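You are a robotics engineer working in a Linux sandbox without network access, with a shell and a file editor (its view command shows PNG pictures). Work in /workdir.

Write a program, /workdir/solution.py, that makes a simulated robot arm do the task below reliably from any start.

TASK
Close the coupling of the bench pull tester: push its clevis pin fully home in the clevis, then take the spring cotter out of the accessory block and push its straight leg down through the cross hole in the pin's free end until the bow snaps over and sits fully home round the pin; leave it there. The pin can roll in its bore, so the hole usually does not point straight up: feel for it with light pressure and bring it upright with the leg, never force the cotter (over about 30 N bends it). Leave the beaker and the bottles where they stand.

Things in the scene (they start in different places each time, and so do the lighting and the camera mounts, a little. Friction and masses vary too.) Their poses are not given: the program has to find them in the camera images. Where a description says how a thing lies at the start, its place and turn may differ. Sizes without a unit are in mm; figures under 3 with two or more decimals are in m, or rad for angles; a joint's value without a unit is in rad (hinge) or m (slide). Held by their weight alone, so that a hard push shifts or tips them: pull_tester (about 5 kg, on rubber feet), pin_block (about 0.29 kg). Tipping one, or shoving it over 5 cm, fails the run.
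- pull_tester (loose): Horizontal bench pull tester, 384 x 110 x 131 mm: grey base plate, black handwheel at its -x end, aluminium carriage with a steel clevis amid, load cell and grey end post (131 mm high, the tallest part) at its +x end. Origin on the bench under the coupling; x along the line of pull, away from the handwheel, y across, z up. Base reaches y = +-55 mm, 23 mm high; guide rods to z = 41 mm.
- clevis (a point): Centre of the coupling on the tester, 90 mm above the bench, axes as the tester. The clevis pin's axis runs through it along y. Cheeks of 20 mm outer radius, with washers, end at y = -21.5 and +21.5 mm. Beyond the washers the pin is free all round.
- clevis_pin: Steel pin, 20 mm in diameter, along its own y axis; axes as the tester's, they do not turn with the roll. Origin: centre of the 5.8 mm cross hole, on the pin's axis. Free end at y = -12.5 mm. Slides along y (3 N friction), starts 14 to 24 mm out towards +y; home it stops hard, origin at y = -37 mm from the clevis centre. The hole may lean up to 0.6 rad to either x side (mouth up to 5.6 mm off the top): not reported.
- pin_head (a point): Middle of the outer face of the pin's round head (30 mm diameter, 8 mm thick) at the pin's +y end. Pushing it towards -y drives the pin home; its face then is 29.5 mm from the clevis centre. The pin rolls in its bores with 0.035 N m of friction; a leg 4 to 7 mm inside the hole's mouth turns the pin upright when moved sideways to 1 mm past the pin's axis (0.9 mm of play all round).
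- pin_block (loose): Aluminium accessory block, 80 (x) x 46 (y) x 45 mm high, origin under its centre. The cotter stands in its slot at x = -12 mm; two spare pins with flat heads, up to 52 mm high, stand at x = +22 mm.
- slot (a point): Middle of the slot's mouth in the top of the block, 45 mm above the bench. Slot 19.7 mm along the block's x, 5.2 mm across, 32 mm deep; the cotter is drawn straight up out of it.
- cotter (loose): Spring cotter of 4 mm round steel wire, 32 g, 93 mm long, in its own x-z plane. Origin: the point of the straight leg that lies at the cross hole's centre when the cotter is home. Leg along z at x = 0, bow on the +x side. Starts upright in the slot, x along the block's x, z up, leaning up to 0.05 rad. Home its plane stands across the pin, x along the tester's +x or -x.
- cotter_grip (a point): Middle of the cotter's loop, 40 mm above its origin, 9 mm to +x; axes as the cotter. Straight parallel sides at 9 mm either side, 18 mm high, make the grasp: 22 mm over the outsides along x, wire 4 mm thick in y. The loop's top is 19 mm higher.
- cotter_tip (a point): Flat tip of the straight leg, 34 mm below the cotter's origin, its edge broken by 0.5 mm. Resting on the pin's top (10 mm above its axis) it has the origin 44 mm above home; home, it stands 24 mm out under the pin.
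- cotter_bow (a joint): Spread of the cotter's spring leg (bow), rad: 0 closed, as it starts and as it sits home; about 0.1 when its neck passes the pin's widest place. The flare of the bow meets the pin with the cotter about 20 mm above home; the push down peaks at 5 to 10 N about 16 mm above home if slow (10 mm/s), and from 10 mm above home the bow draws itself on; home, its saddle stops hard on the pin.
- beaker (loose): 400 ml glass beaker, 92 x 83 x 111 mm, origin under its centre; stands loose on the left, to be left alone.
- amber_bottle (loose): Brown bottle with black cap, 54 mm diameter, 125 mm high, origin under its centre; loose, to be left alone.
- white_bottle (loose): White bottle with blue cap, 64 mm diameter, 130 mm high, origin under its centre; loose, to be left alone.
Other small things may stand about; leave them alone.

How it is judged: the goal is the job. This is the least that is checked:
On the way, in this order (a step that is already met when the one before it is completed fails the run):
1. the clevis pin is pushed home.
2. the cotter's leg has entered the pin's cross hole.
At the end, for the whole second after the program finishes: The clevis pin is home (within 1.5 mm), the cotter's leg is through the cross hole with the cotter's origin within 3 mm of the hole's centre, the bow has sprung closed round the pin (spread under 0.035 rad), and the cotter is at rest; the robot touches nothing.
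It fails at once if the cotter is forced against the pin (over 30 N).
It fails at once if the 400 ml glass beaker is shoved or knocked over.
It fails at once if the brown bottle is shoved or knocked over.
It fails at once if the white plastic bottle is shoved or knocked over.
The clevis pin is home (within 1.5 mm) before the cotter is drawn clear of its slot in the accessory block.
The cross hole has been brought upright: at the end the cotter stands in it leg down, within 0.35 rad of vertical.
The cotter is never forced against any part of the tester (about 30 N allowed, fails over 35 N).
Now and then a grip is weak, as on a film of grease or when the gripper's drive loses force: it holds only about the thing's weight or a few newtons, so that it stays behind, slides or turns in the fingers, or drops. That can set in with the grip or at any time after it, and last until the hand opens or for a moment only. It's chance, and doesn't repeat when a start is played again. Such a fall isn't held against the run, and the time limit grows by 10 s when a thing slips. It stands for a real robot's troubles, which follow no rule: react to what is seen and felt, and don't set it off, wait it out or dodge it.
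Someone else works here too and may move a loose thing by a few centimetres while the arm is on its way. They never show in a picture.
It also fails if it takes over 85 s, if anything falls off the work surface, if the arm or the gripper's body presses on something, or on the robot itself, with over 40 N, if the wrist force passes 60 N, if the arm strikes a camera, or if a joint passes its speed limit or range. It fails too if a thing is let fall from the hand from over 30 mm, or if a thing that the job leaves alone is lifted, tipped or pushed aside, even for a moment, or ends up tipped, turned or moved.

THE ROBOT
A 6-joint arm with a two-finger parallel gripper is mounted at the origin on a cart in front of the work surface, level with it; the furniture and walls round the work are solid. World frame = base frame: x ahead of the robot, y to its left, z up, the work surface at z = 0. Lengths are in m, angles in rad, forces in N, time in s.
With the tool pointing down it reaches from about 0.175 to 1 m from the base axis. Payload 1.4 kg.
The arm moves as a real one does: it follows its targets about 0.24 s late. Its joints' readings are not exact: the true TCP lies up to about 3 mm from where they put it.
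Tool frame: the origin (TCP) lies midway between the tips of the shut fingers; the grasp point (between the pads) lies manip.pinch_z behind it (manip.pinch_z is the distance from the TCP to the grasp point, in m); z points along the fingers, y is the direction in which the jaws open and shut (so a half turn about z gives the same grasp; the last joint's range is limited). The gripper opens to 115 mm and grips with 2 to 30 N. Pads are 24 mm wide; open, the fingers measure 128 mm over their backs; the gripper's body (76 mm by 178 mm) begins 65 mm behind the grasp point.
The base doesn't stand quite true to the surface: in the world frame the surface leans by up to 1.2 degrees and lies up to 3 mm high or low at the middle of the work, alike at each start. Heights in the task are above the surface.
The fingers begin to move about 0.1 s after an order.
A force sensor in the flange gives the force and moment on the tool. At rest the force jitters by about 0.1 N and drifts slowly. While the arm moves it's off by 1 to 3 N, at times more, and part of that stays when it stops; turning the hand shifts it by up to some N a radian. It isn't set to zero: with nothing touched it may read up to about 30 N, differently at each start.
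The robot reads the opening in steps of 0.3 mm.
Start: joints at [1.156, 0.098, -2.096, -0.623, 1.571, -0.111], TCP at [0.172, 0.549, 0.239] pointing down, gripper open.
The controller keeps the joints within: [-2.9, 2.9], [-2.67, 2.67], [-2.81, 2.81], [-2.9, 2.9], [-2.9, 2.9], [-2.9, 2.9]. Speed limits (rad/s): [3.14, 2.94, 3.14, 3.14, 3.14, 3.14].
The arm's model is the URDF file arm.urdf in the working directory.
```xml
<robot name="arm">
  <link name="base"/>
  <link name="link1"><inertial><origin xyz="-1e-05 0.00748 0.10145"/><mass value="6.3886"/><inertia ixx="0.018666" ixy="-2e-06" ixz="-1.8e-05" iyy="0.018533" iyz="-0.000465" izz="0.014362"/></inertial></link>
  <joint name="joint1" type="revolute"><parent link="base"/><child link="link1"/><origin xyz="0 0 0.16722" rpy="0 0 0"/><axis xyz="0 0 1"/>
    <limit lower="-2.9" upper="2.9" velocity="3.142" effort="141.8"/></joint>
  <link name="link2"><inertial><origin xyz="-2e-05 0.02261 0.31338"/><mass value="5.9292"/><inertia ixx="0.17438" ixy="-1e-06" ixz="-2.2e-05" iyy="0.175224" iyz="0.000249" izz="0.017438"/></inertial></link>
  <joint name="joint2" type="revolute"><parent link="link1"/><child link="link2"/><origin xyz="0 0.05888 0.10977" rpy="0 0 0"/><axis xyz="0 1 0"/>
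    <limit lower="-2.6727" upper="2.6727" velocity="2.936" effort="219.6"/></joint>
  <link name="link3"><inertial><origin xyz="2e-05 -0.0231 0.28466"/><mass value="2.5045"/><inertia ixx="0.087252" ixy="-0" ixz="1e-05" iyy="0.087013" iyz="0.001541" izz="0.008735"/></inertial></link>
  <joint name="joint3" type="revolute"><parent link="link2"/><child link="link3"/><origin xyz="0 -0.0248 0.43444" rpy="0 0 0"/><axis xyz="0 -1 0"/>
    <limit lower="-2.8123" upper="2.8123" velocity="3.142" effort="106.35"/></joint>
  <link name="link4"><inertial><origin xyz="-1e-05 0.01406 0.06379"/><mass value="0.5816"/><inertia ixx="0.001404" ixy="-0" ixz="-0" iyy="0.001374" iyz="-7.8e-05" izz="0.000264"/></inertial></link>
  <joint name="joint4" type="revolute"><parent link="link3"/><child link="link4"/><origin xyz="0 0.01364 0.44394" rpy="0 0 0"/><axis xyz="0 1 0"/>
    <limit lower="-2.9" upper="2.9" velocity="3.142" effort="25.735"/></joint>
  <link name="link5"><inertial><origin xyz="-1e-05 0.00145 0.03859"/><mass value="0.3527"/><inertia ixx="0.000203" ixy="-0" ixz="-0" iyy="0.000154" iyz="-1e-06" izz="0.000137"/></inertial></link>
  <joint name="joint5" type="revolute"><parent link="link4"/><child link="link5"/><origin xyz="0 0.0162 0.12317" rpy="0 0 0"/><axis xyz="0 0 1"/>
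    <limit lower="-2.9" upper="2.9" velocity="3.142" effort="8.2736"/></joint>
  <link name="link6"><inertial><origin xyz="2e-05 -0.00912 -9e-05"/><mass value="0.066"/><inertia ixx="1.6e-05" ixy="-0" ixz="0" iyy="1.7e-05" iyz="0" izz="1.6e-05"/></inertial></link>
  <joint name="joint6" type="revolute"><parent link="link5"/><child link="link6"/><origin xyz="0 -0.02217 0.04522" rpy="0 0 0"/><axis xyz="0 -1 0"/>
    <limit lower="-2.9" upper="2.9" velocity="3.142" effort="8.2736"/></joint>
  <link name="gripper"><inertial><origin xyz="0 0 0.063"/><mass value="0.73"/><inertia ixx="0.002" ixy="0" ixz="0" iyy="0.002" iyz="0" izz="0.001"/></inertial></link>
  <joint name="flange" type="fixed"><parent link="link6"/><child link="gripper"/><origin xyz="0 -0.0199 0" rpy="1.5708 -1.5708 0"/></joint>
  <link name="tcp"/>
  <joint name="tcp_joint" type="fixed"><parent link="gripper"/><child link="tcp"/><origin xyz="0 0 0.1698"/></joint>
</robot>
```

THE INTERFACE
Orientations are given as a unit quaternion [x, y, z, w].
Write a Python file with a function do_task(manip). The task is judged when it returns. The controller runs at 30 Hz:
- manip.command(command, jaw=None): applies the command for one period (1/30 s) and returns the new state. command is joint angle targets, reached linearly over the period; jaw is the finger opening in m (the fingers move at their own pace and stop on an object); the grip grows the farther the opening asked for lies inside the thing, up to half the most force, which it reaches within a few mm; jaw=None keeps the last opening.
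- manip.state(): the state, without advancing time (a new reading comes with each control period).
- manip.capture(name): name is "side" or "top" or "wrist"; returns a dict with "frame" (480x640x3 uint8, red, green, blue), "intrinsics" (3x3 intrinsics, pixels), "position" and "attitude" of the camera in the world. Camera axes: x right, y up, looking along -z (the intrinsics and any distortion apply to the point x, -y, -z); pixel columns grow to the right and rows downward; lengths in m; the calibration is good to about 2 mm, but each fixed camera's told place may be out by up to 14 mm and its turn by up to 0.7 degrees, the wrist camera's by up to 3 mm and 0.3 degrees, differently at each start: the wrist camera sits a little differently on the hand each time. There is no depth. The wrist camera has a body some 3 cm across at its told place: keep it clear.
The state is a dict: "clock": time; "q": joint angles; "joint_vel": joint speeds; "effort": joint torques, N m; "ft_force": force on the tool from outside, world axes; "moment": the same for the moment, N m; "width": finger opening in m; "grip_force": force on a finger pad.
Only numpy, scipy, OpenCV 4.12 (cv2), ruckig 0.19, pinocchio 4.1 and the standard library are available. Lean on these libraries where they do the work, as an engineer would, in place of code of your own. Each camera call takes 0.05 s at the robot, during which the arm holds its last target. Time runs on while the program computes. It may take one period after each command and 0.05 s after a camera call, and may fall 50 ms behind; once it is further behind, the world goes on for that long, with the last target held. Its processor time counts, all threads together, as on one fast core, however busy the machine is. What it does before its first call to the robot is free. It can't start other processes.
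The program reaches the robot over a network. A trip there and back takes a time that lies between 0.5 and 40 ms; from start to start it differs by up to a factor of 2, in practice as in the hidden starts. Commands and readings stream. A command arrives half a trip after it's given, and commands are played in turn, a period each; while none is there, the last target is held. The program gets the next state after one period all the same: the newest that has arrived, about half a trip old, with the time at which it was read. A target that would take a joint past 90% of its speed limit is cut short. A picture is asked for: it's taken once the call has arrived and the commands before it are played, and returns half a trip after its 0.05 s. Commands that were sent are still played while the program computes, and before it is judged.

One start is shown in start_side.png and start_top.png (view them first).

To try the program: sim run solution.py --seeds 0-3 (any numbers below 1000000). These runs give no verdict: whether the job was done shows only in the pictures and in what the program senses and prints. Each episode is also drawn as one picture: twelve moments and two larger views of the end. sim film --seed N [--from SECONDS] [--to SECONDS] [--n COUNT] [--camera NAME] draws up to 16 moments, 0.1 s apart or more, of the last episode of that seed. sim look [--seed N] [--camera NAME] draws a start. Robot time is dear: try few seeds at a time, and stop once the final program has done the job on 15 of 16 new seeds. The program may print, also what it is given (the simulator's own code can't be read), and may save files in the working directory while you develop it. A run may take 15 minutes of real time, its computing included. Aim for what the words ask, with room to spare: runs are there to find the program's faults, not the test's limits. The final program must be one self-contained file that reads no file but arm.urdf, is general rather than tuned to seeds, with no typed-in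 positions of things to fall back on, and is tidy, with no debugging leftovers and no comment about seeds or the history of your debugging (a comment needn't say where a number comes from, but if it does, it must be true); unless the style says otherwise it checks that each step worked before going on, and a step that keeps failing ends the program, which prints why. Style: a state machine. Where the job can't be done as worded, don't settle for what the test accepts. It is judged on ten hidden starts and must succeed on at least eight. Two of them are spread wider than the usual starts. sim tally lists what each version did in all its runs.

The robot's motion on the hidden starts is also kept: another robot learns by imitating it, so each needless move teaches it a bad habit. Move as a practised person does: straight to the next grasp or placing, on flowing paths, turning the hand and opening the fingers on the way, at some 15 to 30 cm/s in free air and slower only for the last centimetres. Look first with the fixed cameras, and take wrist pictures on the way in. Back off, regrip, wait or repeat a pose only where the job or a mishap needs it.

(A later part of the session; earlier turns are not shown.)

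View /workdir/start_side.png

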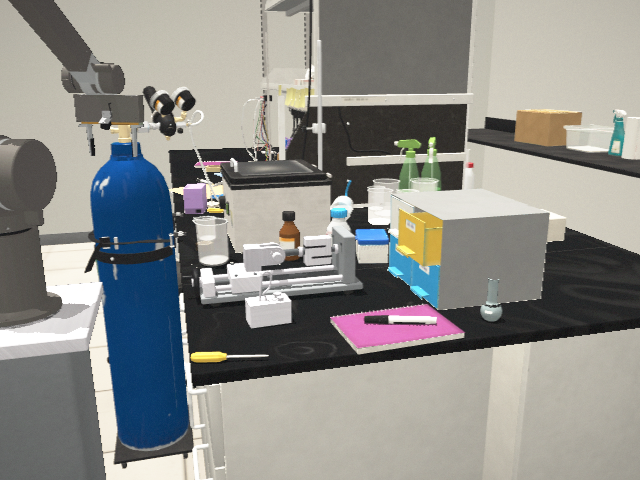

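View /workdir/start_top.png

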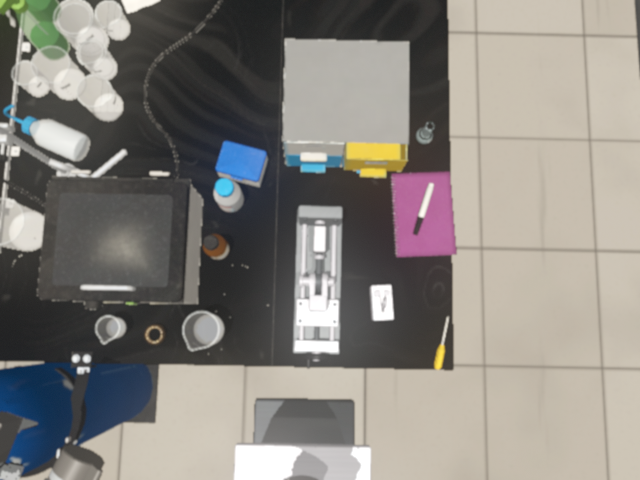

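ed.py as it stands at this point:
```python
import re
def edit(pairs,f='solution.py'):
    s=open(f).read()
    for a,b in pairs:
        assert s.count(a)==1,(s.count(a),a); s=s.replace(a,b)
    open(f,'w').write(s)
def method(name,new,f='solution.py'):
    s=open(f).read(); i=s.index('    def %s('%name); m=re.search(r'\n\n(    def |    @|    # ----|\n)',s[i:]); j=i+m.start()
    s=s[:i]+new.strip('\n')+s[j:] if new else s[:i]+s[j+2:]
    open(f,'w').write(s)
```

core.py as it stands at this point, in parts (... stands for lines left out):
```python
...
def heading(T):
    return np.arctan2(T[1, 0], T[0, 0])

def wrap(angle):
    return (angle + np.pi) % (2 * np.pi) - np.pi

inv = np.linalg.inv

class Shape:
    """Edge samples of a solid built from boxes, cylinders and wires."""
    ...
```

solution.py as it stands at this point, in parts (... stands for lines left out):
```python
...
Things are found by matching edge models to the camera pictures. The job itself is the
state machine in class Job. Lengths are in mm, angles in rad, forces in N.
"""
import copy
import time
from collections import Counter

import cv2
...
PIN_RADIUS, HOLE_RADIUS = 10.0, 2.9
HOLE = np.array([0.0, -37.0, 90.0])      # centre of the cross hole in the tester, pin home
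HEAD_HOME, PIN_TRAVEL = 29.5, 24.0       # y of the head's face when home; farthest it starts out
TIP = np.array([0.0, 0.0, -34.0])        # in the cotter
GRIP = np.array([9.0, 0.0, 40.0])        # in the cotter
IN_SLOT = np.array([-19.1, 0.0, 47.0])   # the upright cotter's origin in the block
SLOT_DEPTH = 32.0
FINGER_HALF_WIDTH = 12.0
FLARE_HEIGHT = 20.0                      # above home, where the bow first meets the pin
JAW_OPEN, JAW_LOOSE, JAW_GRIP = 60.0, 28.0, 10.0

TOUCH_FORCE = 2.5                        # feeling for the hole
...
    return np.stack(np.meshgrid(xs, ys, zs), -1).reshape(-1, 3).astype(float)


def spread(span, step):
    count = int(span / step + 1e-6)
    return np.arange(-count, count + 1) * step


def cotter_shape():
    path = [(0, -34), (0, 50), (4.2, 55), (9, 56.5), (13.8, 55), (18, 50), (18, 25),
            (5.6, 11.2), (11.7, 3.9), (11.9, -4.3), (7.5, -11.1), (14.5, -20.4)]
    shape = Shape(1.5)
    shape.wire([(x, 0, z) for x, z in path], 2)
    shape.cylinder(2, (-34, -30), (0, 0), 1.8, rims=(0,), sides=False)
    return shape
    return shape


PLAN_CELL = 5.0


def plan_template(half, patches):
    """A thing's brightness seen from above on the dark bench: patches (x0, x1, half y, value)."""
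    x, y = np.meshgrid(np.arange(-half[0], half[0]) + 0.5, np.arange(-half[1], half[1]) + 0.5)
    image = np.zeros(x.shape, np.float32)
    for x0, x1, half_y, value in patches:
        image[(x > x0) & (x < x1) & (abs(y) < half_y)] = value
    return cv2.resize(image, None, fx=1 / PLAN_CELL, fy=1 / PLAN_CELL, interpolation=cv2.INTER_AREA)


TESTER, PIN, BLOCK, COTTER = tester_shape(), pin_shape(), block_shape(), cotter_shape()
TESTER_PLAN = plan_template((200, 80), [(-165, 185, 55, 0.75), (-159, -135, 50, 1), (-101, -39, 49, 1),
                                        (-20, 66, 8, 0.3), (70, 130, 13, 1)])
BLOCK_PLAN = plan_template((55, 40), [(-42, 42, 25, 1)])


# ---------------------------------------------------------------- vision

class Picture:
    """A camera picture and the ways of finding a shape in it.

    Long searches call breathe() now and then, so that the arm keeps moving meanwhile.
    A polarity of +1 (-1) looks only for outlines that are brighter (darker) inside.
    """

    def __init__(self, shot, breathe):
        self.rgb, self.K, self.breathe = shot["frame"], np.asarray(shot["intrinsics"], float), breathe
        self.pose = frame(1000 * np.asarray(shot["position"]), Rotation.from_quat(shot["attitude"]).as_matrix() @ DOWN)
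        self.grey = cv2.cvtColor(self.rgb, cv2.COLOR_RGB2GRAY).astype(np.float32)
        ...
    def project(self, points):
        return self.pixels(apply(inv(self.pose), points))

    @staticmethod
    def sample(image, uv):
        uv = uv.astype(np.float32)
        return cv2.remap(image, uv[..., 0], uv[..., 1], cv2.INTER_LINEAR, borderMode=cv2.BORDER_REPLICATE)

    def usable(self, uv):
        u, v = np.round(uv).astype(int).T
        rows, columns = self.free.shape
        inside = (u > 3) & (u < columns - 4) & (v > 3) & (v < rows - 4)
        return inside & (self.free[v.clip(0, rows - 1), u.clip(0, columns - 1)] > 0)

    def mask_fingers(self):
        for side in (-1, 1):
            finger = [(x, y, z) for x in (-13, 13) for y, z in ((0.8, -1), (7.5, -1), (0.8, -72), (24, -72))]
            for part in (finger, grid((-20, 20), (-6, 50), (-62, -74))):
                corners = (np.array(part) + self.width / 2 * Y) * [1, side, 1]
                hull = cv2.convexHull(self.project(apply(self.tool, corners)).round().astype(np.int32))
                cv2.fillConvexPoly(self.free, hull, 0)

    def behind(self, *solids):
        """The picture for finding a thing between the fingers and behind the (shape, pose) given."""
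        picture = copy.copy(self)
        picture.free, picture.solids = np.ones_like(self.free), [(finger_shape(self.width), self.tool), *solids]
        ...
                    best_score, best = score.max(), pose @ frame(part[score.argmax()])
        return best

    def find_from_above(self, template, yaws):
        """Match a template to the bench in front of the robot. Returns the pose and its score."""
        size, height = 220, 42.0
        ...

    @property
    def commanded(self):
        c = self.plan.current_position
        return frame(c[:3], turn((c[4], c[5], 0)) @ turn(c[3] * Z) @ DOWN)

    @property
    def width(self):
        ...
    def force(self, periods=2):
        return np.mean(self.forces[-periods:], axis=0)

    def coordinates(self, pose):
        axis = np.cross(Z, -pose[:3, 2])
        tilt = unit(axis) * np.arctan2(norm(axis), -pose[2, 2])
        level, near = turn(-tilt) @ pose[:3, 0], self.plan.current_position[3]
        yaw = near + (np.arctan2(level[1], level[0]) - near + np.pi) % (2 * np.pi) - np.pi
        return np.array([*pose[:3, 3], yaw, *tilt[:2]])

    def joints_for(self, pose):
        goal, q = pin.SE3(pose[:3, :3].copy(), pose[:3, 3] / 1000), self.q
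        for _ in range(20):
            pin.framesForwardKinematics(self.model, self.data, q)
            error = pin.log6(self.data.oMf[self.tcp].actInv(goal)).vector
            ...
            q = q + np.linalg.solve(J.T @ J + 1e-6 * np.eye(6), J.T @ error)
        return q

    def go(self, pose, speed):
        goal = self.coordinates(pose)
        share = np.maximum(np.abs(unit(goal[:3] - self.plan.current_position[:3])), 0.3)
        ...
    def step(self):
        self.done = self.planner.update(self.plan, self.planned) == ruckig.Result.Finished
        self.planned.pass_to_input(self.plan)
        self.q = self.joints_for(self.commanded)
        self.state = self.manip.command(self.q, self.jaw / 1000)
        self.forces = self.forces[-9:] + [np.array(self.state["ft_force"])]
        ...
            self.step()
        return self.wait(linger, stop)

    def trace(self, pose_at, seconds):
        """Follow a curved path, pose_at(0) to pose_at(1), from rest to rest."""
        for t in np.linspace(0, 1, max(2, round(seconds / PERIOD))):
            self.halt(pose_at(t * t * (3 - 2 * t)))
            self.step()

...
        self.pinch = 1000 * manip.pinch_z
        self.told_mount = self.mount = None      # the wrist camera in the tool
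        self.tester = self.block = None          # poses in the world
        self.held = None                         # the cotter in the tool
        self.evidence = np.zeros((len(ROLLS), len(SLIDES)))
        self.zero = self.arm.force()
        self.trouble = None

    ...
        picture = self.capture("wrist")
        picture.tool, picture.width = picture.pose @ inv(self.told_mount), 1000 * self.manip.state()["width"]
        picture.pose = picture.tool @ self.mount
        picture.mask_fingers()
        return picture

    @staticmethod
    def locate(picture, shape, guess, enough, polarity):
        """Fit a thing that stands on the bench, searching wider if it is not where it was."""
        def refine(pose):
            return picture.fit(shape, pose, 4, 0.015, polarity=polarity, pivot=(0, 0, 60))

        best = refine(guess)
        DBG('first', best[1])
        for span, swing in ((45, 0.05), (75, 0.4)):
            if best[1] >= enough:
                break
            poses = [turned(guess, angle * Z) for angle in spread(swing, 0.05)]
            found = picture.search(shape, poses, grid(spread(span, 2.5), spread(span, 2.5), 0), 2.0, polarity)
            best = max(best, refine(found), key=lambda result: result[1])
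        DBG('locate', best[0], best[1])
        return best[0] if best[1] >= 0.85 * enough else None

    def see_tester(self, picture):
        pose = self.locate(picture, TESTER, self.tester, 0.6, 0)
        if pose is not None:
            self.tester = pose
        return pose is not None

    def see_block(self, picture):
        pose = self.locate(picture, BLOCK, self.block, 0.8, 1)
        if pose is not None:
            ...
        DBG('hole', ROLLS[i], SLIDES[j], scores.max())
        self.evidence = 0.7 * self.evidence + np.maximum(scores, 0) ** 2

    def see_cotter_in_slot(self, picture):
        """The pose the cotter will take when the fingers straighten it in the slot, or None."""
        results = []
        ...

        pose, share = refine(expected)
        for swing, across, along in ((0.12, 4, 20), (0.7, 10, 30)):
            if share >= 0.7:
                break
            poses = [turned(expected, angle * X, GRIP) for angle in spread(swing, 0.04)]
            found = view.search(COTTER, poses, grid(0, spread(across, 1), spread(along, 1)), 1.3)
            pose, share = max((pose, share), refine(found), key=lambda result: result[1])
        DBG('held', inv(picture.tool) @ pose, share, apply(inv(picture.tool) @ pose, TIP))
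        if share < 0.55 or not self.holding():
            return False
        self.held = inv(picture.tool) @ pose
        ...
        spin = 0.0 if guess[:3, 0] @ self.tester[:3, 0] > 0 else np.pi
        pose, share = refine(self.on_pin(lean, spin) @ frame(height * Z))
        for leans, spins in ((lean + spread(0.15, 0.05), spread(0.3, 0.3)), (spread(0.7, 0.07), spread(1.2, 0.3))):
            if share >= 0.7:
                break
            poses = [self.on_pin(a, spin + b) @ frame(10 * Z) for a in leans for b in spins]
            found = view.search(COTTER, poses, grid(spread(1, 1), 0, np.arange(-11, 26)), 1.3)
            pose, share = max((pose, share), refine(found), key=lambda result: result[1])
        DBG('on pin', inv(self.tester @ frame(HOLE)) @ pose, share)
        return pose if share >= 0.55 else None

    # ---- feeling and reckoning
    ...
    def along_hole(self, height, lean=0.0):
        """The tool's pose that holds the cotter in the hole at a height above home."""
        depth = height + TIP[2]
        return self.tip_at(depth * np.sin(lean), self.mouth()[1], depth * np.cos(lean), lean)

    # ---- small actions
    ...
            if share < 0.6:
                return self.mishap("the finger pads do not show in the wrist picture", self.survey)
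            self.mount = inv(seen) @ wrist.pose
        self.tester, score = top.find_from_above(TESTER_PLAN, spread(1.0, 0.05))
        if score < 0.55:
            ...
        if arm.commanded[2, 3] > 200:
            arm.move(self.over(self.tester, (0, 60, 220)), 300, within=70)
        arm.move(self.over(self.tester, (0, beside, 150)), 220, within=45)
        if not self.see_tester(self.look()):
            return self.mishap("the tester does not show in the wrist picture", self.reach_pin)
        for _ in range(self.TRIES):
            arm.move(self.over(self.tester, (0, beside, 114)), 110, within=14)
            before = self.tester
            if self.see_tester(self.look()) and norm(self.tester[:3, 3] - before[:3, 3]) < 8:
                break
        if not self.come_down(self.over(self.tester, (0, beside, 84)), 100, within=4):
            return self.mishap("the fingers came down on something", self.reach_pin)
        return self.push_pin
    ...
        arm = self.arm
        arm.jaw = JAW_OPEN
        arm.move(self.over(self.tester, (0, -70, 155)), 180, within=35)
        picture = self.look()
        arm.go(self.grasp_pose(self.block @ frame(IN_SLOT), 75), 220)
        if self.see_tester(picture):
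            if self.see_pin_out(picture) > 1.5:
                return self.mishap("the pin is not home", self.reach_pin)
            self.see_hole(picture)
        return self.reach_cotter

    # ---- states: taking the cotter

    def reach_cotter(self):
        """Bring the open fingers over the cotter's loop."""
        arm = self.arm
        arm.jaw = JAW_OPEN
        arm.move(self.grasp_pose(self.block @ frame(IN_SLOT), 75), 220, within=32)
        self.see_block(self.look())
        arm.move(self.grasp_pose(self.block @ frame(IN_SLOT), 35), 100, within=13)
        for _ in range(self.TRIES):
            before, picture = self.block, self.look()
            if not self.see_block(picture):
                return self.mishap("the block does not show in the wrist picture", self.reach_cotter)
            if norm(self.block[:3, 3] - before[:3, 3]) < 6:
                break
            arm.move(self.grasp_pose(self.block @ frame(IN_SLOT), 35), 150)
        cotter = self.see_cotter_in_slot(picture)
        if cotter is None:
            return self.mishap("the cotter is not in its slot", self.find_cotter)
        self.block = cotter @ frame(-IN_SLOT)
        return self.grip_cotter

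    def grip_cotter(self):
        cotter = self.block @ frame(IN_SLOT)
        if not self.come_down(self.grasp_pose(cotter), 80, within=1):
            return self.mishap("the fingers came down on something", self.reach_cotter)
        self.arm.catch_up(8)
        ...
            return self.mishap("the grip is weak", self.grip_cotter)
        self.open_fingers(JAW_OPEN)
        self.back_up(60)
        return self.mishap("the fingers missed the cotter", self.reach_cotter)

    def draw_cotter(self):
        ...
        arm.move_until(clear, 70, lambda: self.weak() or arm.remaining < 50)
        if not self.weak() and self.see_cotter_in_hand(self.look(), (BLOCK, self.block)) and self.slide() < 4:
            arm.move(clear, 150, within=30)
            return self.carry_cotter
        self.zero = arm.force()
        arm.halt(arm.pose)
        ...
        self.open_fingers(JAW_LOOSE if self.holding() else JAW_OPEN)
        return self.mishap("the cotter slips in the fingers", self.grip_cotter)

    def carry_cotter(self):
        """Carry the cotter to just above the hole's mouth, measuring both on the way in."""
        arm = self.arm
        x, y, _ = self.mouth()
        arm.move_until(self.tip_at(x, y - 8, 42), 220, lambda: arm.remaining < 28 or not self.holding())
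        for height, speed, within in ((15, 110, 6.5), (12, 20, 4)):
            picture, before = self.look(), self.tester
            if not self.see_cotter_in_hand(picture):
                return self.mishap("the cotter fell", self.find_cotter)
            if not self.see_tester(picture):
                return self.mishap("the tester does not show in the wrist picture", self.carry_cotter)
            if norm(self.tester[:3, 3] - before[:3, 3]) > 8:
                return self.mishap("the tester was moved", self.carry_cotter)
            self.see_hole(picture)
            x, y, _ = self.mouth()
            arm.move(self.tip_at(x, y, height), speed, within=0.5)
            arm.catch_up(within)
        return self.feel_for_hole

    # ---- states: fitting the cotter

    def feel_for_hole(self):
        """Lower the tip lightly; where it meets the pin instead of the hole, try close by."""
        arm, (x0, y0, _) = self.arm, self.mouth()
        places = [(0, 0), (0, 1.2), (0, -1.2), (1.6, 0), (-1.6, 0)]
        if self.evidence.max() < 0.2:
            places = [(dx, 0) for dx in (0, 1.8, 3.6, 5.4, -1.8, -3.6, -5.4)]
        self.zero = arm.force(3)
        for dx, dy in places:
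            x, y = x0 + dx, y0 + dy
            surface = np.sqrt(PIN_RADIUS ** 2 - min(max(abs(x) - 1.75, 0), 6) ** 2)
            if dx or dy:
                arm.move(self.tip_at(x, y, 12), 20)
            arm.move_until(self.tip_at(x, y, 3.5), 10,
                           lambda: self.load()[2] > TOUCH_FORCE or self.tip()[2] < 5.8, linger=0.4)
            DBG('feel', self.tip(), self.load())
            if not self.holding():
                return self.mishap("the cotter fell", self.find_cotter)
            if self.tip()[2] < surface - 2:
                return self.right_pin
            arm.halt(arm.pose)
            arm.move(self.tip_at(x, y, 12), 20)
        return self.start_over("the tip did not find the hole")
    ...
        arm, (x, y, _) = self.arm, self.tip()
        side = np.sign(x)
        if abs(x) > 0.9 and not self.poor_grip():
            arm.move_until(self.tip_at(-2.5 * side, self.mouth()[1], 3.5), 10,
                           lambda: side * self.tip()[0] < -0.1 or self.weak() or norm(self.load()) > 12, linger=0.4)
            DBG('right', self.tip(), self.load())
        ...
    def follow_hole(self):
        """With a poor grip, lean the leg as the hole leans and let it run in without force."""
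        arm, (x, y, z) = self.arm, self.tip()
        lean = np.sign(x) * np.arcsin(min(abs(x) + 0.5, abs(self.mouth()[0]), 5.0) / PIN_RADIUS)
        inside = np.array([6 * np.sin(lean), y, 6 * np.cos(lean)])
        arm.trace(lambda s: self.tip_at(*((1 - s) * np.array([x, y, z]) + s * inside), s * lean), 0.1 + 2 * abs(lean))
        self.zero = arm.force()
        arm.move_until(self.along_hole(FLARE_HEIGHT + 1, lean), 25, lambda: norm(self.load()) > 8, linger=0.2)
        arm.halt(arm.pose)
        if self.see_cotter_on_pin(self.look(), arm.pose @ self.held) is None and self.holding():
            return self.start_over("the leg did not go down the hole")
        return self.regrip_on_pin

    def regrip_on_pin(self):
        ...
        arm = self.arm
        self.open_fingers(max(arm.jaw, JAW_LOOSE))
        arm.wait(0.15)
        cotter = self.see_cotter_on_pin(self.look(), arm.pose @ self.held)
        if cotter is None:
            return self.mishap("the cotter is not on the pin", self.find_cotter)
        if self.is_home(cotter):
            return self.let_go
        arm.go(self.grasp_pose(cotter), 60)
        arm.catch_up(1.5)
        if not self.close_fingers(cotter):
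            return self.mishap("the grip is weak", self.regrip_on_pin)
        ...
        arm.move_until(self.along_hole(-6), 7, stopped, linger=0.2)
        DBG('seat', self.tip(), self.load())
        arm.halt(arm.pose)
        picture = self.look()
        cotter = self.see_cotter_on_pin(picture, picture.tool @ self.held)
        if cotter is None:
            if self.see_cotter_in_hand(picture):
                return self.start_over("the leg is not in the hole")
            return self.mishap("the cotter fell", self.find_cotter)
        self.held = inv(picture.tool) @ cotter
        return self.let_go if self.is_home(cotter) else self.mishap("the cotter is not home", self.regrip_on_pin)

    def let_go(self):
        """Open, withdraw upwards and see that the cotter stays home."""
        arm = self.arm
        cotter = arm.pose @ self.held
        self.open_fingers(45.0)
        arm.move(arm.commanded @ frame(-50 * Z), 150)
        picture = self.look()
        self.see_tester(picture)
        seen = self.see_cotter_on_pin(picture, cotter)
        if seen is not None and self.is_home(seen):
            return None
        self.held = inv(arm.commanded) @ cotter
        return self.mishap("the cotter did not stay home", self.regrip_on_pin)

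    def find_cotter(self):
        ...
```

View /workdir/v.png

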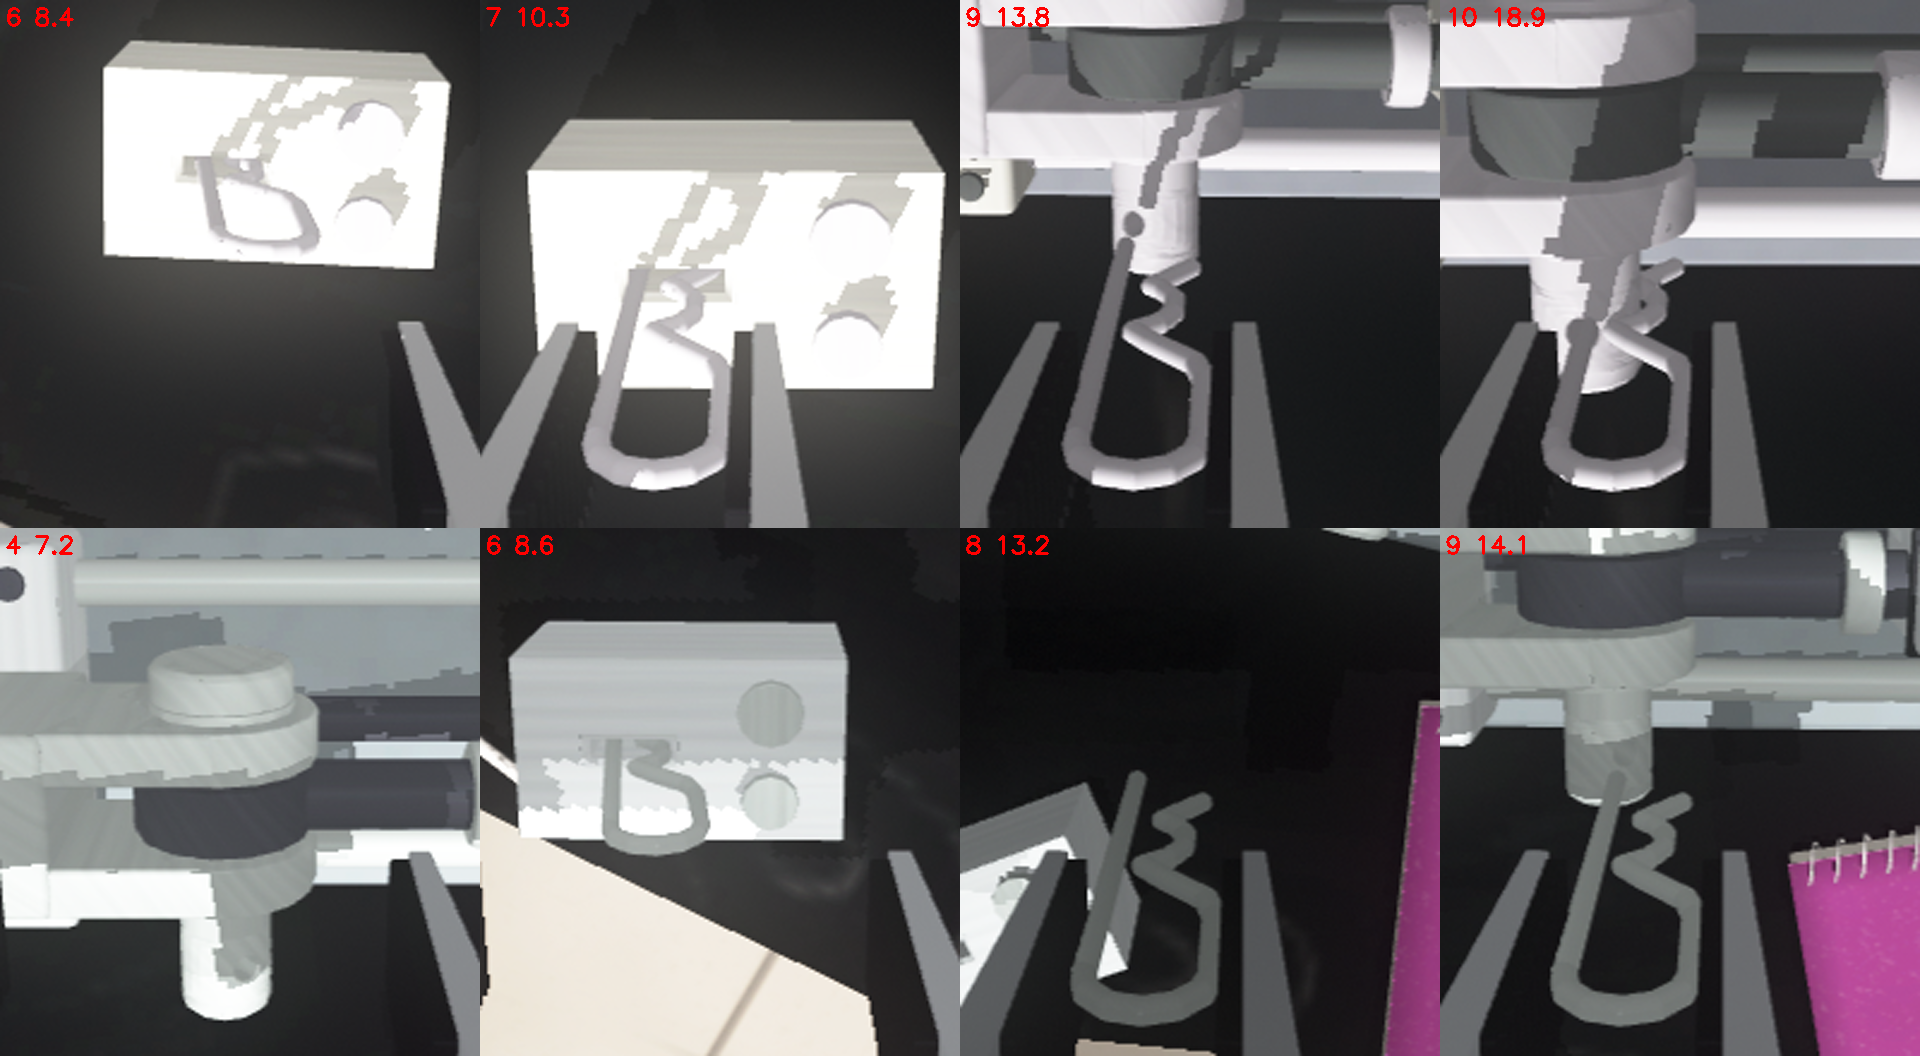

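```bash
cd /workdir; cp solution.py v1.py; python - <<'E'
from ed import *
s=open('solution.py').read()
# plan templates
i=s.index("PLAN_CELL = 5.0"); j=s.index("# ---------------------------------------------------------------- vision")
s=s[:i]+'''def plan_template(half, patches):
    """A thing's brightness seen from above on the dark bench: patches (x0, x1, half y, value)."""
    x, y = np.meshgrid(np.arange(-half[0], half[0]) + 0.5, np.arange(-half[1], half[1]) + 0.5)
    image = np.zeros(x.shape, np.float32)
    for x0, x1, half_y, value in patches:
        image[(x > x0) & (x < x1) & (abs(y) < half_y)] = value
    return cv2.resize(image, None, fx=1 / PLAN_CELL, fy=1 / PLAN_CELL, interpolation=cv2.INTER_AREA)


def wire_template():
    """The cotter lying flat, centred on MIDDLE, its z along the template's y."""
    image = np.zeros((108, 36), np.float32)
    cv2.polylines(image, [np.round(WIRE - MIDDLE[[0, 2]] + (17.5, 53.5)).astype(np.int32)], False, 1.0, 4)
    return cv2.resize(cv2.GaussianBlur(image, (0, 0), 1.0), None, fx=1 / WIRE_CELL, fy=1 / WIRE_CELL,
                      interpolation=cv2.INTER_AREA)


PLAN_CELL, WIRE_CELL = 5.0, 2.0
TESTER, PIN, BLOCK, COTTER = tester_shape(), pin_shape(), block_shape(), cotter_shape()
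TESTER_PLAN = plan_template((200, 80), [(-165, 185, 55, 0.75), (-159, -135, 50, 1), (-101, -39, 49, 1),
                                        (-20, 66, 8, 0.3), (70, 130, 13, 1)])
BLOCK_PLAN = plan_template((55, 40), [(-42, 42, 25, 1)])
COTTER_PLAN = wire_template()


'''+s[j:]
open('solution.py','w').write(s)
edit([
("""    path = [(0, -34), (0, 50), (4.2, 55), (9, 56.5), (13.8, 55), (18, 50), (18, 25),
            (5.6, 11.2), (11.7, 3.9), (11.9, -4.3), (7.5, -11.1), (14.5, -20.4)]
""",""),("for x, z in path], 2)","for x, z in WIRE], 2)"),
("""TIP = np.array([0.0, 0.0, -34.0])        # in the cotter
GRIP = np.array([9.0, 0.0, 40.0])        # in the cotter
IN_SLOT = np.array([-19.1, 0.0, 47.0])   # the upright cotter's origin in the block
""","""WIRE = np.array([(0, -34), (0, 50), (4.2, 55), (9, 56.5), (13.8, 55), (18, 50), (18, 25), (5.6, 11.2),
                 (11.7, 3.9), (11.9, -4.3), (7.5, -11.1), (14.5, -20.4)])   # the cotter's centre line, x and z
TIP, GRIP = np.array([0.0, 0.0, -34.0]), np.array([9.0, 0.0, 40.0])        # in the cotter
MIDDLE = np.array([7.1, 0.0, 12.0])      # of the cotter; in the slot it is on the slot's centre line
IN_SLOT = np.array([-19.1, 0.0, 47.0])   # the upright cotter's origin in the block
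"""),
("def spread(span, step):","def wrap(angle):\n    return (angle + np.pi) % (2 * np.pi) - np.pi\n\n\ndef spread(span, step):"),
("""        level, near = turn(-tilt) @ pose[:3, 0], self.plan.current_position[3]
        yaw = near + (np.arctan2(level[1], level[0]) - near + np.pi) % (2 * np.pi) - np.pi
""","""        level, outward = turn(-tilt) @ pose[:3, 0], np.arctan2(pose[1, 3], pose[0, 3])
        yaw = outward + wrap(np.arctan2(level[1], level[0]) - outward)     # keeps to the last joint's range
"""),
("""        c = self.plan.current_position
        return frame(c[:3], turn((c[4], c[5], 0)) @ turn(c[3] * Z) @ DOWN)
""","""        return self.pose_at(self.plan.current_position)
"""),
("    def coordinates(self, pose):","""    @staticmethod
    def pose_at(c):
        return frame(c[:3], turn((c[4], c[5], 0)) @ turn(c[3] * Z) @ DOWN)

    @staticmethod
    def coordinates(pose):"""),
("""    def joints_for(self, pose):
        goal, q = pin.SE3(pose[:3, :3].copy(), pose[:3, 3] / 1000), self.q
""","""    def joints_for(self, pose, q):
        goal = pin.SE3(pose[:3, :3].copy(), pose[:3, 3] / 1000)
"""),
("self.joints_for(self.commanded)","self.joints_for(self.commanded, self.q)"),
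("    def go(self, pose, speed):",'''    def can_reach(self, pose):
        """Whether the joints stay in range on the way to a pose."""
        q = self.q
        for c in np.linspace(self.plan.current_position, self.coordinates(pose), 20):
            q = self.joints_for(self.pose_at(c), q)
            if np.any(np.abs(q) > self.model.upperPositionLimit - 0.08):
                return False
        return True

    def go(self, pose, speed):'''),
("def trace(self, pose_at, seconds):","def trace(self, path, seconds):"),("pose_at(0) to pose_at(1)","path(0) to path(1)"),("self.halt(pose_at(t","self.halt(path(t"),
("""        self.held = None                         # the cotter in the tool
        self.evidence = np.zeros((len(ROLLS), len(SLIDES)))
""","""        self.in_block = frame(IN_SLOT)           # the cotter, upright in the slot
        self.held = None                         # the cotter in the tool
        self.loose = None                        # the cotter in the world, when let go or fallen
        self.evidence = np.zeros(len(ROLLS))     # for each roll of the hole
        self.hole_y = 0.0
"""),
("        picture.mask_fingers()\n","        picture.mask_fingers()\n"),
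("    @staticmethod\n    def locate","    def locate"),
])
method('find_from_above','''
    def match_planes(self, image, template, planes, cell, size, contrast):
        """Match a template to the image as it falls on a square of each plane. Returns (score, pose), best first."""
        corner = -(size - 1) / 2 * cell
        cells = np.array([[cell, 0, corner], [0, cell, corner], [0, 0, 1]])
        pattern, matches = template - template.mean(), []
        for plane in planes:
            self.breathe()
            warp = self.K @ (inv(self.pose) @ plane)[:3, [0, 1, 3]] @ cells
            plan = cv2.warpPerspective(image, warp, (size, size), flags=cv2.INTER_LINEAR | cv2.WARP_INVERSE_MAP,
                                       borderMode=cv2.BORDER_REPLICATE)
            strength = cv2.matchTemplate(plan, pattern, cv2.TM_CCORR) / (pattern ** 2).sum()
            scores = cv2.matchTemplate(plan, template, cv2.TM_CCOEFF_NORMED) * np.clip(strength / contrast, 0, 1)
            _, score, _, spot = cv2.minMaxLoc(scores)
            middle = corner + (spot + (np.array(template.shape[::-1]) - 1) / 2) * cell
            matches.append((score, plane @ frame((*middle, 0))))
        return sorted(matches, key=lambda match: -match[0])

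    def find_from_above(self, template, yaws):
        """Find a bright thing on the bench in front of the robot. Returns its pose and the score."""
        size, height = 220, 42.0
        white = cv2.GaussianBlur(self.rgb.min(2).astype(np.float32), (0, 0), 0.8)
        planes = [frame((size * PLAN_CELL / 2, 0, height), turn(yaw * Z)) for yaw in yaws]
        score, pose = self.match_planes(white, template, planes, PLAN_CELL, size, 90)[0]
        return pose @ frame(-height * Z), score

    def find_lying_cotter(self, bench):
        """The pose of the cotter lying flat round the origin of the bench pose, or None."""
        thin = cv2.morphologyEx(np.sqrt(self.smooth), cv2.MORPH_TOPHAT, np.ones((11, 11), np.uint8))
        planes = [bench @ frame(2 * Z, turn(yaw * Z) @ turn(side * X))
                  for yaw in spread(np.pi, 0.08) for side in (0, np.pi)]
        fits = []
        for _, plane in self.match_planes(np.minimum(thin, 4), COTTER_PLAN, planes, WIRE_CELL, 200, 1.5)[:6]:
            guess = turned(plane, -np.pi / 2 * X) @ frame(-MIDDLE)
            fits.append(self.fit(COTTER, guess, 2, (0.03, 0.05, 0.03), (3, 3, 2, 2), polarity=1, pivot=MIDDLE))
        pose, share = max(fits, key=lambda result: result[1])
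        DBG('lying', pose, [f[1] for f in fits])
        return pose if share > 0.6 else None
''')
method('locate','''
    @staticmethod
    def locate(picture, shape, guess, enough, polarity, passing):
        """Fit a thing that stands on the bench, searching wider if it is not where it was.

        A picture taken in passing is blurred, so less is asked of it.
        """
        def refine(pose):
            return picture.fit(shape, pose, 4, 0.015, polarity=polarity, pivot=(0, 0, 60))

        best, enough = refine(guess), enough * (0.8 if passing else 1)
        DBG('first', best[1])
        for span, swing in ((55, 0.05),) if passing else ((45, 0.05), (80, 0.4)):
            if best[1] >= enough:
                break
            poses = [turned(guess, angle * Z) for angle in spread(swing, 0.05)]
            found = picture.search(shape, poses, grid(spread(span, 2.5), spread(span, 2.5), 0), 2.0, polarity)
            best = max(best, refine(found), key=lambda result: result[1])
        DBG('locate', best[0], best[1])
        return best[0] if best[1] >= 0.85 * enough else None
''')
edit([("def see_tester(self, picture):","def see_tester(self, picture, passing=False):"),("0.6, 0)\n","0.58, 0, passing)\n"),
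("def see_block(self, picture):","def see_block(self, picture, passing=False):"),("0.8, 1)\n","0.78, 1, passing)\n")])
method('see_hole','''
    def see_hole(self, picture, passing=False):
        """Gather evidence on the hole's roll, and from a sharp picture on its place along the pin."""
        scores = np.maximum(picture.hole_scores(self.tester), 0)
        if not passing:
            scores *= np.exp(-(SLIDES / 2.5) ** 2)
        self.evidence += (0.6 if passing else 1) * scores.max(1) ** 2
        best = scores[self.evidence.argmax()]
        if not passing:
            self.hole_y = 0.5 * SLIDES[best.argmax()] if best.max() > 0.6 else 0.0
        DBG('hole', ROLLS[scores.max(1).argmax()], SLIDES[best.argmax()], scores.max())
''')
method('see_cotter_in_slot','''
    def slot_share(self, picture, in_block):
        """How well the picture shows the cotter standing in the block that way, leaning to its bow."""
        view, upright = picture.behind((BLOCK, self.block)), self.block @ in_block
        poses = [turned(upright, lean * Y, TIP) for lean in np.arange(-0.04, 0.17, 0.02)]
        found = view.search(COTTER, poses, grid(spread(1.5, 0.75), spread(1.5, 0.75), 0), 1.0)
        return view.fit(COTTER, found, (1, 1, 0.3), 0.02, (3, 2, 2))[1]
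''')
method('mouth','''
    def mouth_x(self):
        """The best estimate of how far the hole's mouth lies off the pin's top."""
        return PIN_RADIUS * np.sin(ROLLS[self.evidence.argmax()]) if self.evidence.max() > 0.05 else 0.0

    def places_to_feel(self):
        """Where the mouth may be, the likeliest first, then all round the pin's top."""
        first = self.mouth_x()
        others = [x for x in first + spread(12, 1.8) if abs(x) < 6.3 and abs(x - first) > 1]
        others.sort(key=lambda x: abs(x - first) / 30 - np.interp(x, PIN_RADIUS * np.sin(ROLLS), self.evidence))
        beside = [(first, self.hole_y + 1.3), (first, self.hole_y - 1.3)]
        across = [(x, self.hole_y) for x in others]
        return [(first, self.hole_y)] + (beside + across if self.evidence.max() > 1 else across + beside)
''')
edit([("if share >= 0.7:\n                break\n            poses = [turned(expected","if share >= 0.62:\n                break\n            poses = [turned(expected"),
("if share < 0.55 or not self.holding():","if share < 0.5 or not self.holding():"),
("if share >= 0.7:\n                break\n            poses = [self.on","if share >= 0.62:\n                break\n            poses = [self.on"),
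("return pose if share >= 0.55 else None","return pose if share >= 0.52 else None"),
("depth * np.sin(lean), self.mouth()[1],","depth * np.sin(lean), self.hole_y,"),
("-2.5 * side, self.mouth()[1], 3.5","-2.5 * side, self.hole_y, 3.5"),("abs(self.mouth()[0])","abs(self.mouth_x())"),
("""        if not self.see_tester(self.look()):
            return self.mishap("the tester does not show in the wrist picture", self.reach_pin)
        for _ in range(self.TRIES):
            arm.move(self.over(self.tester, (0, beside, 114)), 110, within=14)
            before = self.tester
            if self.see_tester(self.look()) and norm(self.tester[:3, 3] - before[:3, 3]) < 8:
                break
""","""        if not self.see_tester(self.look(), passing=True):
            arm.catch_up(3)
            if not self.see_tester(self.look()):
                return self.mishap("the tester does not show in the wrist picture", self.reach_pin)
        arm.move(self.over(self.tester, (0, beside, 135)), 180, within=30)
        for _ in range(self.TRIES):
            arm.move(self.over(self.tester, (0, beside, 114)), 110, within=14)
            before = self.tester
            if self.see_tester(self.look()) and norm(self.tester[:3, 3] - before[:3, 3]) < 8:
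                break
"""),
("""        arm.go(self.grasp_pose(self.block @ frame(IN_SLOT), 75), 220)
        if self.see_tester(picture):
            if self.see_pin_out(picture) > 1.5:
                return self.mishap("the pin is not home", self.reach_pin)
            self.see_hole(picture)
""","""        arm.go(self.grasp_pose(self.block @ self.in_block, 75), 220)
        if self.see_tester(picture, passing=True):
            if self.see_pin_out(picture) > 2:
                return self.mishap("the pin is not home", self.reach_pin)
            self.see_hole(picture, passing=True)
"""),
("        cotter = self.block @ frame(IN_SLOT)\n        if not self.come_down","        cotter = self.block @ self.in_block\n        if not self.come_down"),
])
method('reach_cotter','''
    def reach_cotter(self):
        """Bring the open fingers over the cotter's loop and see at which end of the block it stands."""
        arm = self.arm
        arm.jaw = JAW_OPEN
        arm.move(self.grasp_pose(self.block @ self.in_block, 75), 220, within=32)
        self.see_block(self.look(), passing=True)
        arm.move(self.grasp_pose(self.block @ self.in_block, 35), 100, within=13)
        for _ in range(self.TRIES):
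            before, picture = self.block, self.look()
            if not self.see_block(picture):
                return self.mishap("the block does not show in the wrist picture", self.reach_cotter)
            if norm(self.block[:3, 3] - before[:3, 3]) < 10:
                break
            arm.move(self.grasp_pose(self.block @ self.in_block, 35), 150)
        share, other_end = self.slot_share(picture, self.in_block), frame(0, turn(np.pi * Z)) @ self.in_block
        DBG('slot', [share, share])
        if share < 0.6 and self.slot_share(picture, other_end) > share + 0.15:
            self.in_block = other_end
            arm.move(self.grasp_pose(self.block @ self.in_block, 35), 100, within=3)
        return self.grip_cotter
''')
edit([('return self.mishap("the fingers missed the cotter", self.reach_cotter)','return self.mishap("the fingers missed the cotter", self.find_cotter)')])
method('carry_cotter','''
    def carry_cotter(self):
        """Carry the cotter to just above the hole's mouth, measuring both on the way in."""
        arm = self.arm
        arm.move_until(self.tip_at(self.mouth_x(), -8, 42), 220, lambda: arm.remaining < 28 or not self.holding())
        for passing, height, speed, within in ((True, 16, 110, 6.5), (False, 12, 20, 4)):
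            if not self.holding():
                return self.mishap("the cotter fell", self.find_cotter)
            picture, before = self.look(), self.tester
            if not self.see_cotter_in_hand(picture) and not (passing and self.holding()):
                return self.mishap("the cotter fell", self.find_cotter)
            if self.see_tester(picture, passing):
                self.see_hole(picture, passing)
            elif not passing:
                return self.mishap("the tester does not show in the wrist picture", self.carry_cotter)
            if norm(self.tester[:3, 3] - before[:3, 3]) > 8:
                return self.mishap("the tester was moved", self.carry_cotter)
            arm.move(self.tip_at(self.mouth_x(), self.hole_y, height), speed, within=0.5)
            arm.catch_up(within)
        return self.feel_for_hole
''')
method('feel_for_hole','''
    def feel_for_hole(self):
        """Lower the tip lightly; where it meets the pin instead of the hole, try the next place."""
        arm = self.arm
        for attempt, (x, y) in enumerate(self.places_to_feel()):
            if attempt:
                arm.move(self.tip_at(x, y, 12), 30)
                arm.catch_up(0.8)
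            self.zero = arm.force(3)
            arm.move_until(self.tip_at(x, y, 3.5), 10,
                           lambda: self.load()[2] > TOUCH_FORCE or self.tip()[2] < 5.8, linger=0.4)
            DBG('feel', self.tip(), self.load())
            if not self.holding():
                return self.mishap("the cotter fell", self.find_cotter)
            if self.tip()[2] < np.sqrt(PIN_RADIUS ** 2 - max(abs(x) - 1.75, 0) ** 2) - 2:
                return self.right_pin
            arm.halt(arm.pose)
            arm.move(self.tip_at(x, y, 12), 30, within=0.5)
        return self.start_over("the tip did not find the hole")
''')
edit([("""        if self.see_cotter_on_pin(self.look(), arm.pose @ self.held) is None and self.holding():
            return self.start_over("the leg did not go down the hole")
        return self.regrip_on_pin""","""        self.loose = self.see_cotter_on_pin(self.look(), arm.pose @ self.held)
        return self.start_over("the leg did not go down the hole") if self.loose is None else self.regrip_on_pin"""),
("cotter = self.see_cotter_on_pin(self.look(), arm.pose @ self.held)\n        if cotter is None:\n            return self.mishap(\"the cotter is not on the pin\"","cotter = self.see_cotter_on_pin(self.look(), self.loose)\n        if cotter is None:\n            return self.mishap(\"the cotter is not on the pin\""),
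("""        if self.is_home(cotter):
            return self.let_go
        arm.go(self.grasp_pose(cotter), 60)
""","""        self.loose = cotter
        if self.is_home(cotter):
            return self.let_go
        if norm(self.grasp_pose(cotter)[:3, 3] - arm.pose[:3, 3]) > 35:
            arm.move(self.grasp_pose(cotter, 35), 120, within=5)
        arm.go(self.grasp_pose(cotter), 60)
"""),
("""        picture = self.look()
        cotter = self.see_cotter_on_pin(picture, picture.tool @ self.held)
        if cotter is None:
            if self.see_cotter_in_hand(picture):
                return self.start_over("the leg is not in the hole")
            return self.mishap("the cotter fell", self.find_cotter)
        self.held = inv(picture.tool) @ cotter
        return self.let_go if self.is_home(cotter) else self.mishap("the cotter is not home", self.regrip_on_pin)
""","""        self.loose = self.see_cotter_on_pin(self.look(), arm.pose @ self.held)
        if self.loose is None:
            return self.start_over("the leg is not in the hole")
        return self.let_go if self.is_home(self.loose) else self.mishap("the cotter is not home", self.regrip_on_pin)
"""),
("        cotter = arm.pose @ self.held\n        self.open_fingers(45.0)","        self.open_fingers(45.0)"),
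("self.see_cotter_on_pin(picture, cotter)","self.see_cotter_on_pin(picture, self.loose)"),
("        self.held = inv(arm.commanded) @ cotter\n",""),
])
method('find_cotter','''
    # ---- states: a fallen cotter

    def find_cotter(self):
        """Look for the cotter on the pin, on the bench and in the slot."""
        arm = self.arm
        if self.holding() and self.see_cotter_in_hand(self.look()):
            return self.carry_cotter
        hole, block = apply(self.tester, HOLE), apply(inv(self.tester), self.block[:3, 3])
        x, y, _ = apply(inv(self.tester), arm.pose[:3, 3])
        arm.jaw = JAW_WIDE
        if norm((arm.pose[:3, 3] - hole)[:2]) < 45:
            arm.move(self.over(self.tester, HOLE + 100 * Z), 150)
            arm.catch_up(3)
            self.loose = self.see_cotter_on_pin(self.look(), self.on_pin(0, 0) @ frame(FLARE_HEIGHT * Z))
            if self.loose is not None:
                arm.jaw = JAW_OPEN
                return self.regrip_on_pin
        for x, y in ((x, min(y, -90)), (block[0], block[1]), (x, 120)):
            arm.move(self.over(self.tester, (x, y - 50, 190)), 220)
            arm.catch_up(3)
            picture = self.look()
            self.loose = picture.find_lying_cotter(self.tester @ frame((x, y, 0)))
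            if self.loose is not None:
                self.see_tester(picture, passing=True)
                self.see_block(picture, passing=True)
                return self.pick_from_bench
            if self.see_block(picture, passing=True) and self.slot_share(picture, self.in_block) > 0.55:
                return self.reach_cotter
        raise Failure("the cotter fell, and it is not on the pin, in the slot or flat on the bench")

    def clear(self, tool, width):
        """Whether the fingers, the gripper's body and the camera keep off the tester and the block."""
        half = width / 2 + 9
        points = np.vstack([grid((-14, 0, 14), (-half, 0, half), (0, -15, -30)),
                            grid((-14, 0, 14), spread(half + 16, 10), (-45, -60)),
                            grid(spread(42, 14), spread(93, 15.5), (-72, -100, -130)),
                            self.mount[:3, 3] + grid((-22, 22), (-22, 22), (-22, 22))])
        for shape, pose in ((TESTER, self.tester), (PIN, self.tester), (BLOCK, self.block)):
            local = apply(inv(pose) @ tool, points)
            if shape.hides(local, local - 1e4 * Z).any() and shape.hides(local - 3 * Z, local + 1e4 * Z).any():
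                return False
        return True

    def slanted_grasp(self, cotter, slant, camera_side):
        """A grasp of the lying cotter's loop with a corner of the pads, the tool slanting towards the tip."""
        leg = -cotter[:3, 2]
        up = cotter[:3, 1] * np.sign(cotter[2, 1])
        along, across = np.sin(slant) * leg - np.cos(slant) * up, np.cos(slant) * leg + np.sin(slant) * up
        corner = apply(cotter, GRIP - 3 * Z) - 2 * up
        axes = np.column_stack([camera_side * across, np.cross(along, camera_side * across), along])
        return frame(corner + FINGER_HALF_WIDTH * across, axes)

    def pick_from_bench(self):
        """Take the lying cotter at a slant, so that tilting the hand the other way stands it up."""
        arm, width = self.arm, 36.0
        for slant, side in itertools.product((0.5, 0.35, 0.75), (1, -1)):
            grasp = self.slanted_grasp(self.loose, slant, side)
            if self.clear(grasp, width) and arm.can_reach(grasp):
                break
        else:
            raise Failure("the fallen cotter lies where the gripper cannot get at it")
        arm.jaw = width
        arm.move(frame(140 * Z) @ grasp, 200, within=20)
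        arm.move(frame(30 * Z) @ grasp, 150)
        arm.catch_up(2)
        seen, share = self.look().behind().fit(COTTER, self.loose, (3, 1.5, 3), (0.02, 0.05, 0.02),
                                               (10, 7, 4, 3, 2), polarity=1, pivot=MIDDLE)
        DBG('close', inv(self.loose) @ seen, share)
        cotter = seen if share > 0.5 else self.loose
        grasp = self.slanted_grasp(cotter, slant, side)
        arm.move(frame(7 * Z) @ grasp, 60)
        arm.catch_up(3)
        self.zero = arm.force(3)
        arm.move_until(frame(-7 * Z) @ grasp, 10, lambda: self.load()[2] > TOUCH_FORCE, linger=0.3)
        DBG('bench', arm.pose[:3, 3] - grasp[:3, 3], self.load())
        arm.halt(arm.pose)
        self.close_fingers(arm.pose @ inv(grasp) @ cotter)
        arm.move(frame(30 * Z) @ arm.commanded, 80, within=10)
        arm.move(frame(160 * Z) @ grasp, 200, within=30)
        if not self.holding():
            return self.mishap("the fingers did not lift the cotter", self.find_cotter)
        return self.stand_in_slot

    def stand_in_slot(self):
        """Stand the cotter in the slot again, with the hand on the side away from the tester."""
        arm = self.arm
        ways = [self.in_block, turned(self.in_block, np.pi * Z, MIDDLE)]
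        self.in_block = max(ways, key=lambda way: (self.block @ way @ inv(self.held))[:3, 2] @ self.tester[:3, 1])

        def above(height, x=0.0, y=0.0):
            return self.block @ self.in_block @ frame((x, y, SLOT_DEPTH + height)) @ inv(self.held)

        def tip_height():
            return apply(inv(self.block @ self.in_block) @ arm.pose @ self.held, TIP)[2] - TIP[2] - SLOT_DEPTH

        arm.move(above(80), 200, within=15)
        arm.move(above(15), 120)
        arm.catch_up(1.5)
        picture = self.look()
        if not self.see_cotter_in_hand(picture) and not self.holding():
            return self.mishap("the cotter fell", self.find_cotter)
        seen, share = picture.fit(BLOCK, self.block, 3, 0.008, (10, 7, 4, 3, 2), pivot=(0, 0, 45))
        DBG('block', inv(self.block) @ seen, share)
        if share > 0.5:
            self.block = seen
        for x, y in ((0, 0), (0, 1.6), (0, -1.6), (-1.3, 0), (1.3, 0), (0, 3.2), (0, -3.2)):
            arm.move(above(3, x, y), 40)
            arm.catch_up(1)
            self.zero = arm.force(3)
            arm.move_until(above(-25, x, y), 12, lambda: self.load()[2] > TOUCH_FORCE, linger=0.2)
            arm.halt(arm.pose)
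            DBG('slot in', tip_height(), self.load())
            if tip_height() < -18 or not self.holding():
                break
        else:
            return self.mishap("the leg did not find the slot", self.stand_in_slot)
        self.open_fingers(JAW_OPEN)
        arm.move(frame(70 * Z) @ arm.commanded @ frame(-30 * Z), 150, within=20)
        arm.move(self.grasp_pose(self.block @ self.in_block, 100), 150, within=5)
        return self.reach_cotter
''')
edit([("import copy\n","import copy\nimport itertools\n"),("JAW_OPEN, JAW_LOOSE, JAW_GRIP = 60.0,","JAW_WIDE, JAW_OPEN, JAW_LOOSE, JAW_GRIP = 115.0, 60.0,"),
("""            local = apply(inv(pose) @ tool, points)
            if shape.hides(local, local - 1e4 * Z).any() and shape.hides(local - 3 * Z, local + 1e4 * Z).any():
""","""            local = apply(inv(pose) @ tool, points)
            if shape.hides(local, local + 1e3 * Z).any():
""")])
E
cat >> rec.py <<'E'
FAULT=globals().get('FAULT',{})
_cmd=Rec.command
def command(s,q,jaw=None):
    t=s.m.state()['clock']
    if 'drop' in FAULT and STATE[-1][0]==FAULT['drop'][0] and not s.extra.get('t0') and t-STATE[-1][1]>FAULT['drop'][1]: s.extra['t0']=t; print('INJECT',t)
    if s.extra.get('t0') and t<s.extra['t0']+FAULT['drop'][2]: jaw=FAULT['drop'][3]
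    return _cmd(s,q,jaw)
Rec.command=command
STATE=[('',0)]
import builtins
def print(*a):
    if isinstance(a[0],str) and ' s  ' in a[0]: STATE.append((a[0].split()[-1],float(a[0].split()[0])))
    builtins.print(*a)
if 'blind' in FAULT: Job.see_hole=lambda *a,**k:None
E
cat > go.sh <<'E'
(cat solution.py; echo "FAULT=${2:-dict()}"; cat rec.py) > dev.py; sim run dev.py --seeds $1 > last.log; cat last.log >> all.log
grep -vE "first|locate|drawn| hole [-0]|pin out|pads|slot \[|s  (survey|reach_pin|push_pin|check_pin|reach_cotter|carry_cotter|feel_for|right_pin|seat_cotter|let_go|grip_cotter|draw_cotter)|printed|right2| push " last.log | sed 's/(forces smoothed.*limit)//'
E
sh go.sh 6 "dict(drop=('carry_cotter',0.7,0.45,0.026))"
```

```text
seed 6: ran (15.24 s)
  peaks : {'wrist_N': 9.69, 'joint_speed': 0.23}
          9.82 grip 21.24 15.0
          10.44 held [ 0.4 -9.6 29.8][-180.    -0.8   90.5] 0.86 [  0.37 -10.14  63.77]
    INJECT 11.3083
             the cotter fell
     12.0 s  find_cotter
          13.92 lying [ 555.6 -129.8    5.3][ 89.6   1.  131.6] [0.96 0.96 0.32 0.33 0.   0.55]
     13.9 s  pick_from_bench
    Stopped: the fallen cotter lies where the gripper cannot get at it.
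    data/run_215156_738.pkl
1 run
```

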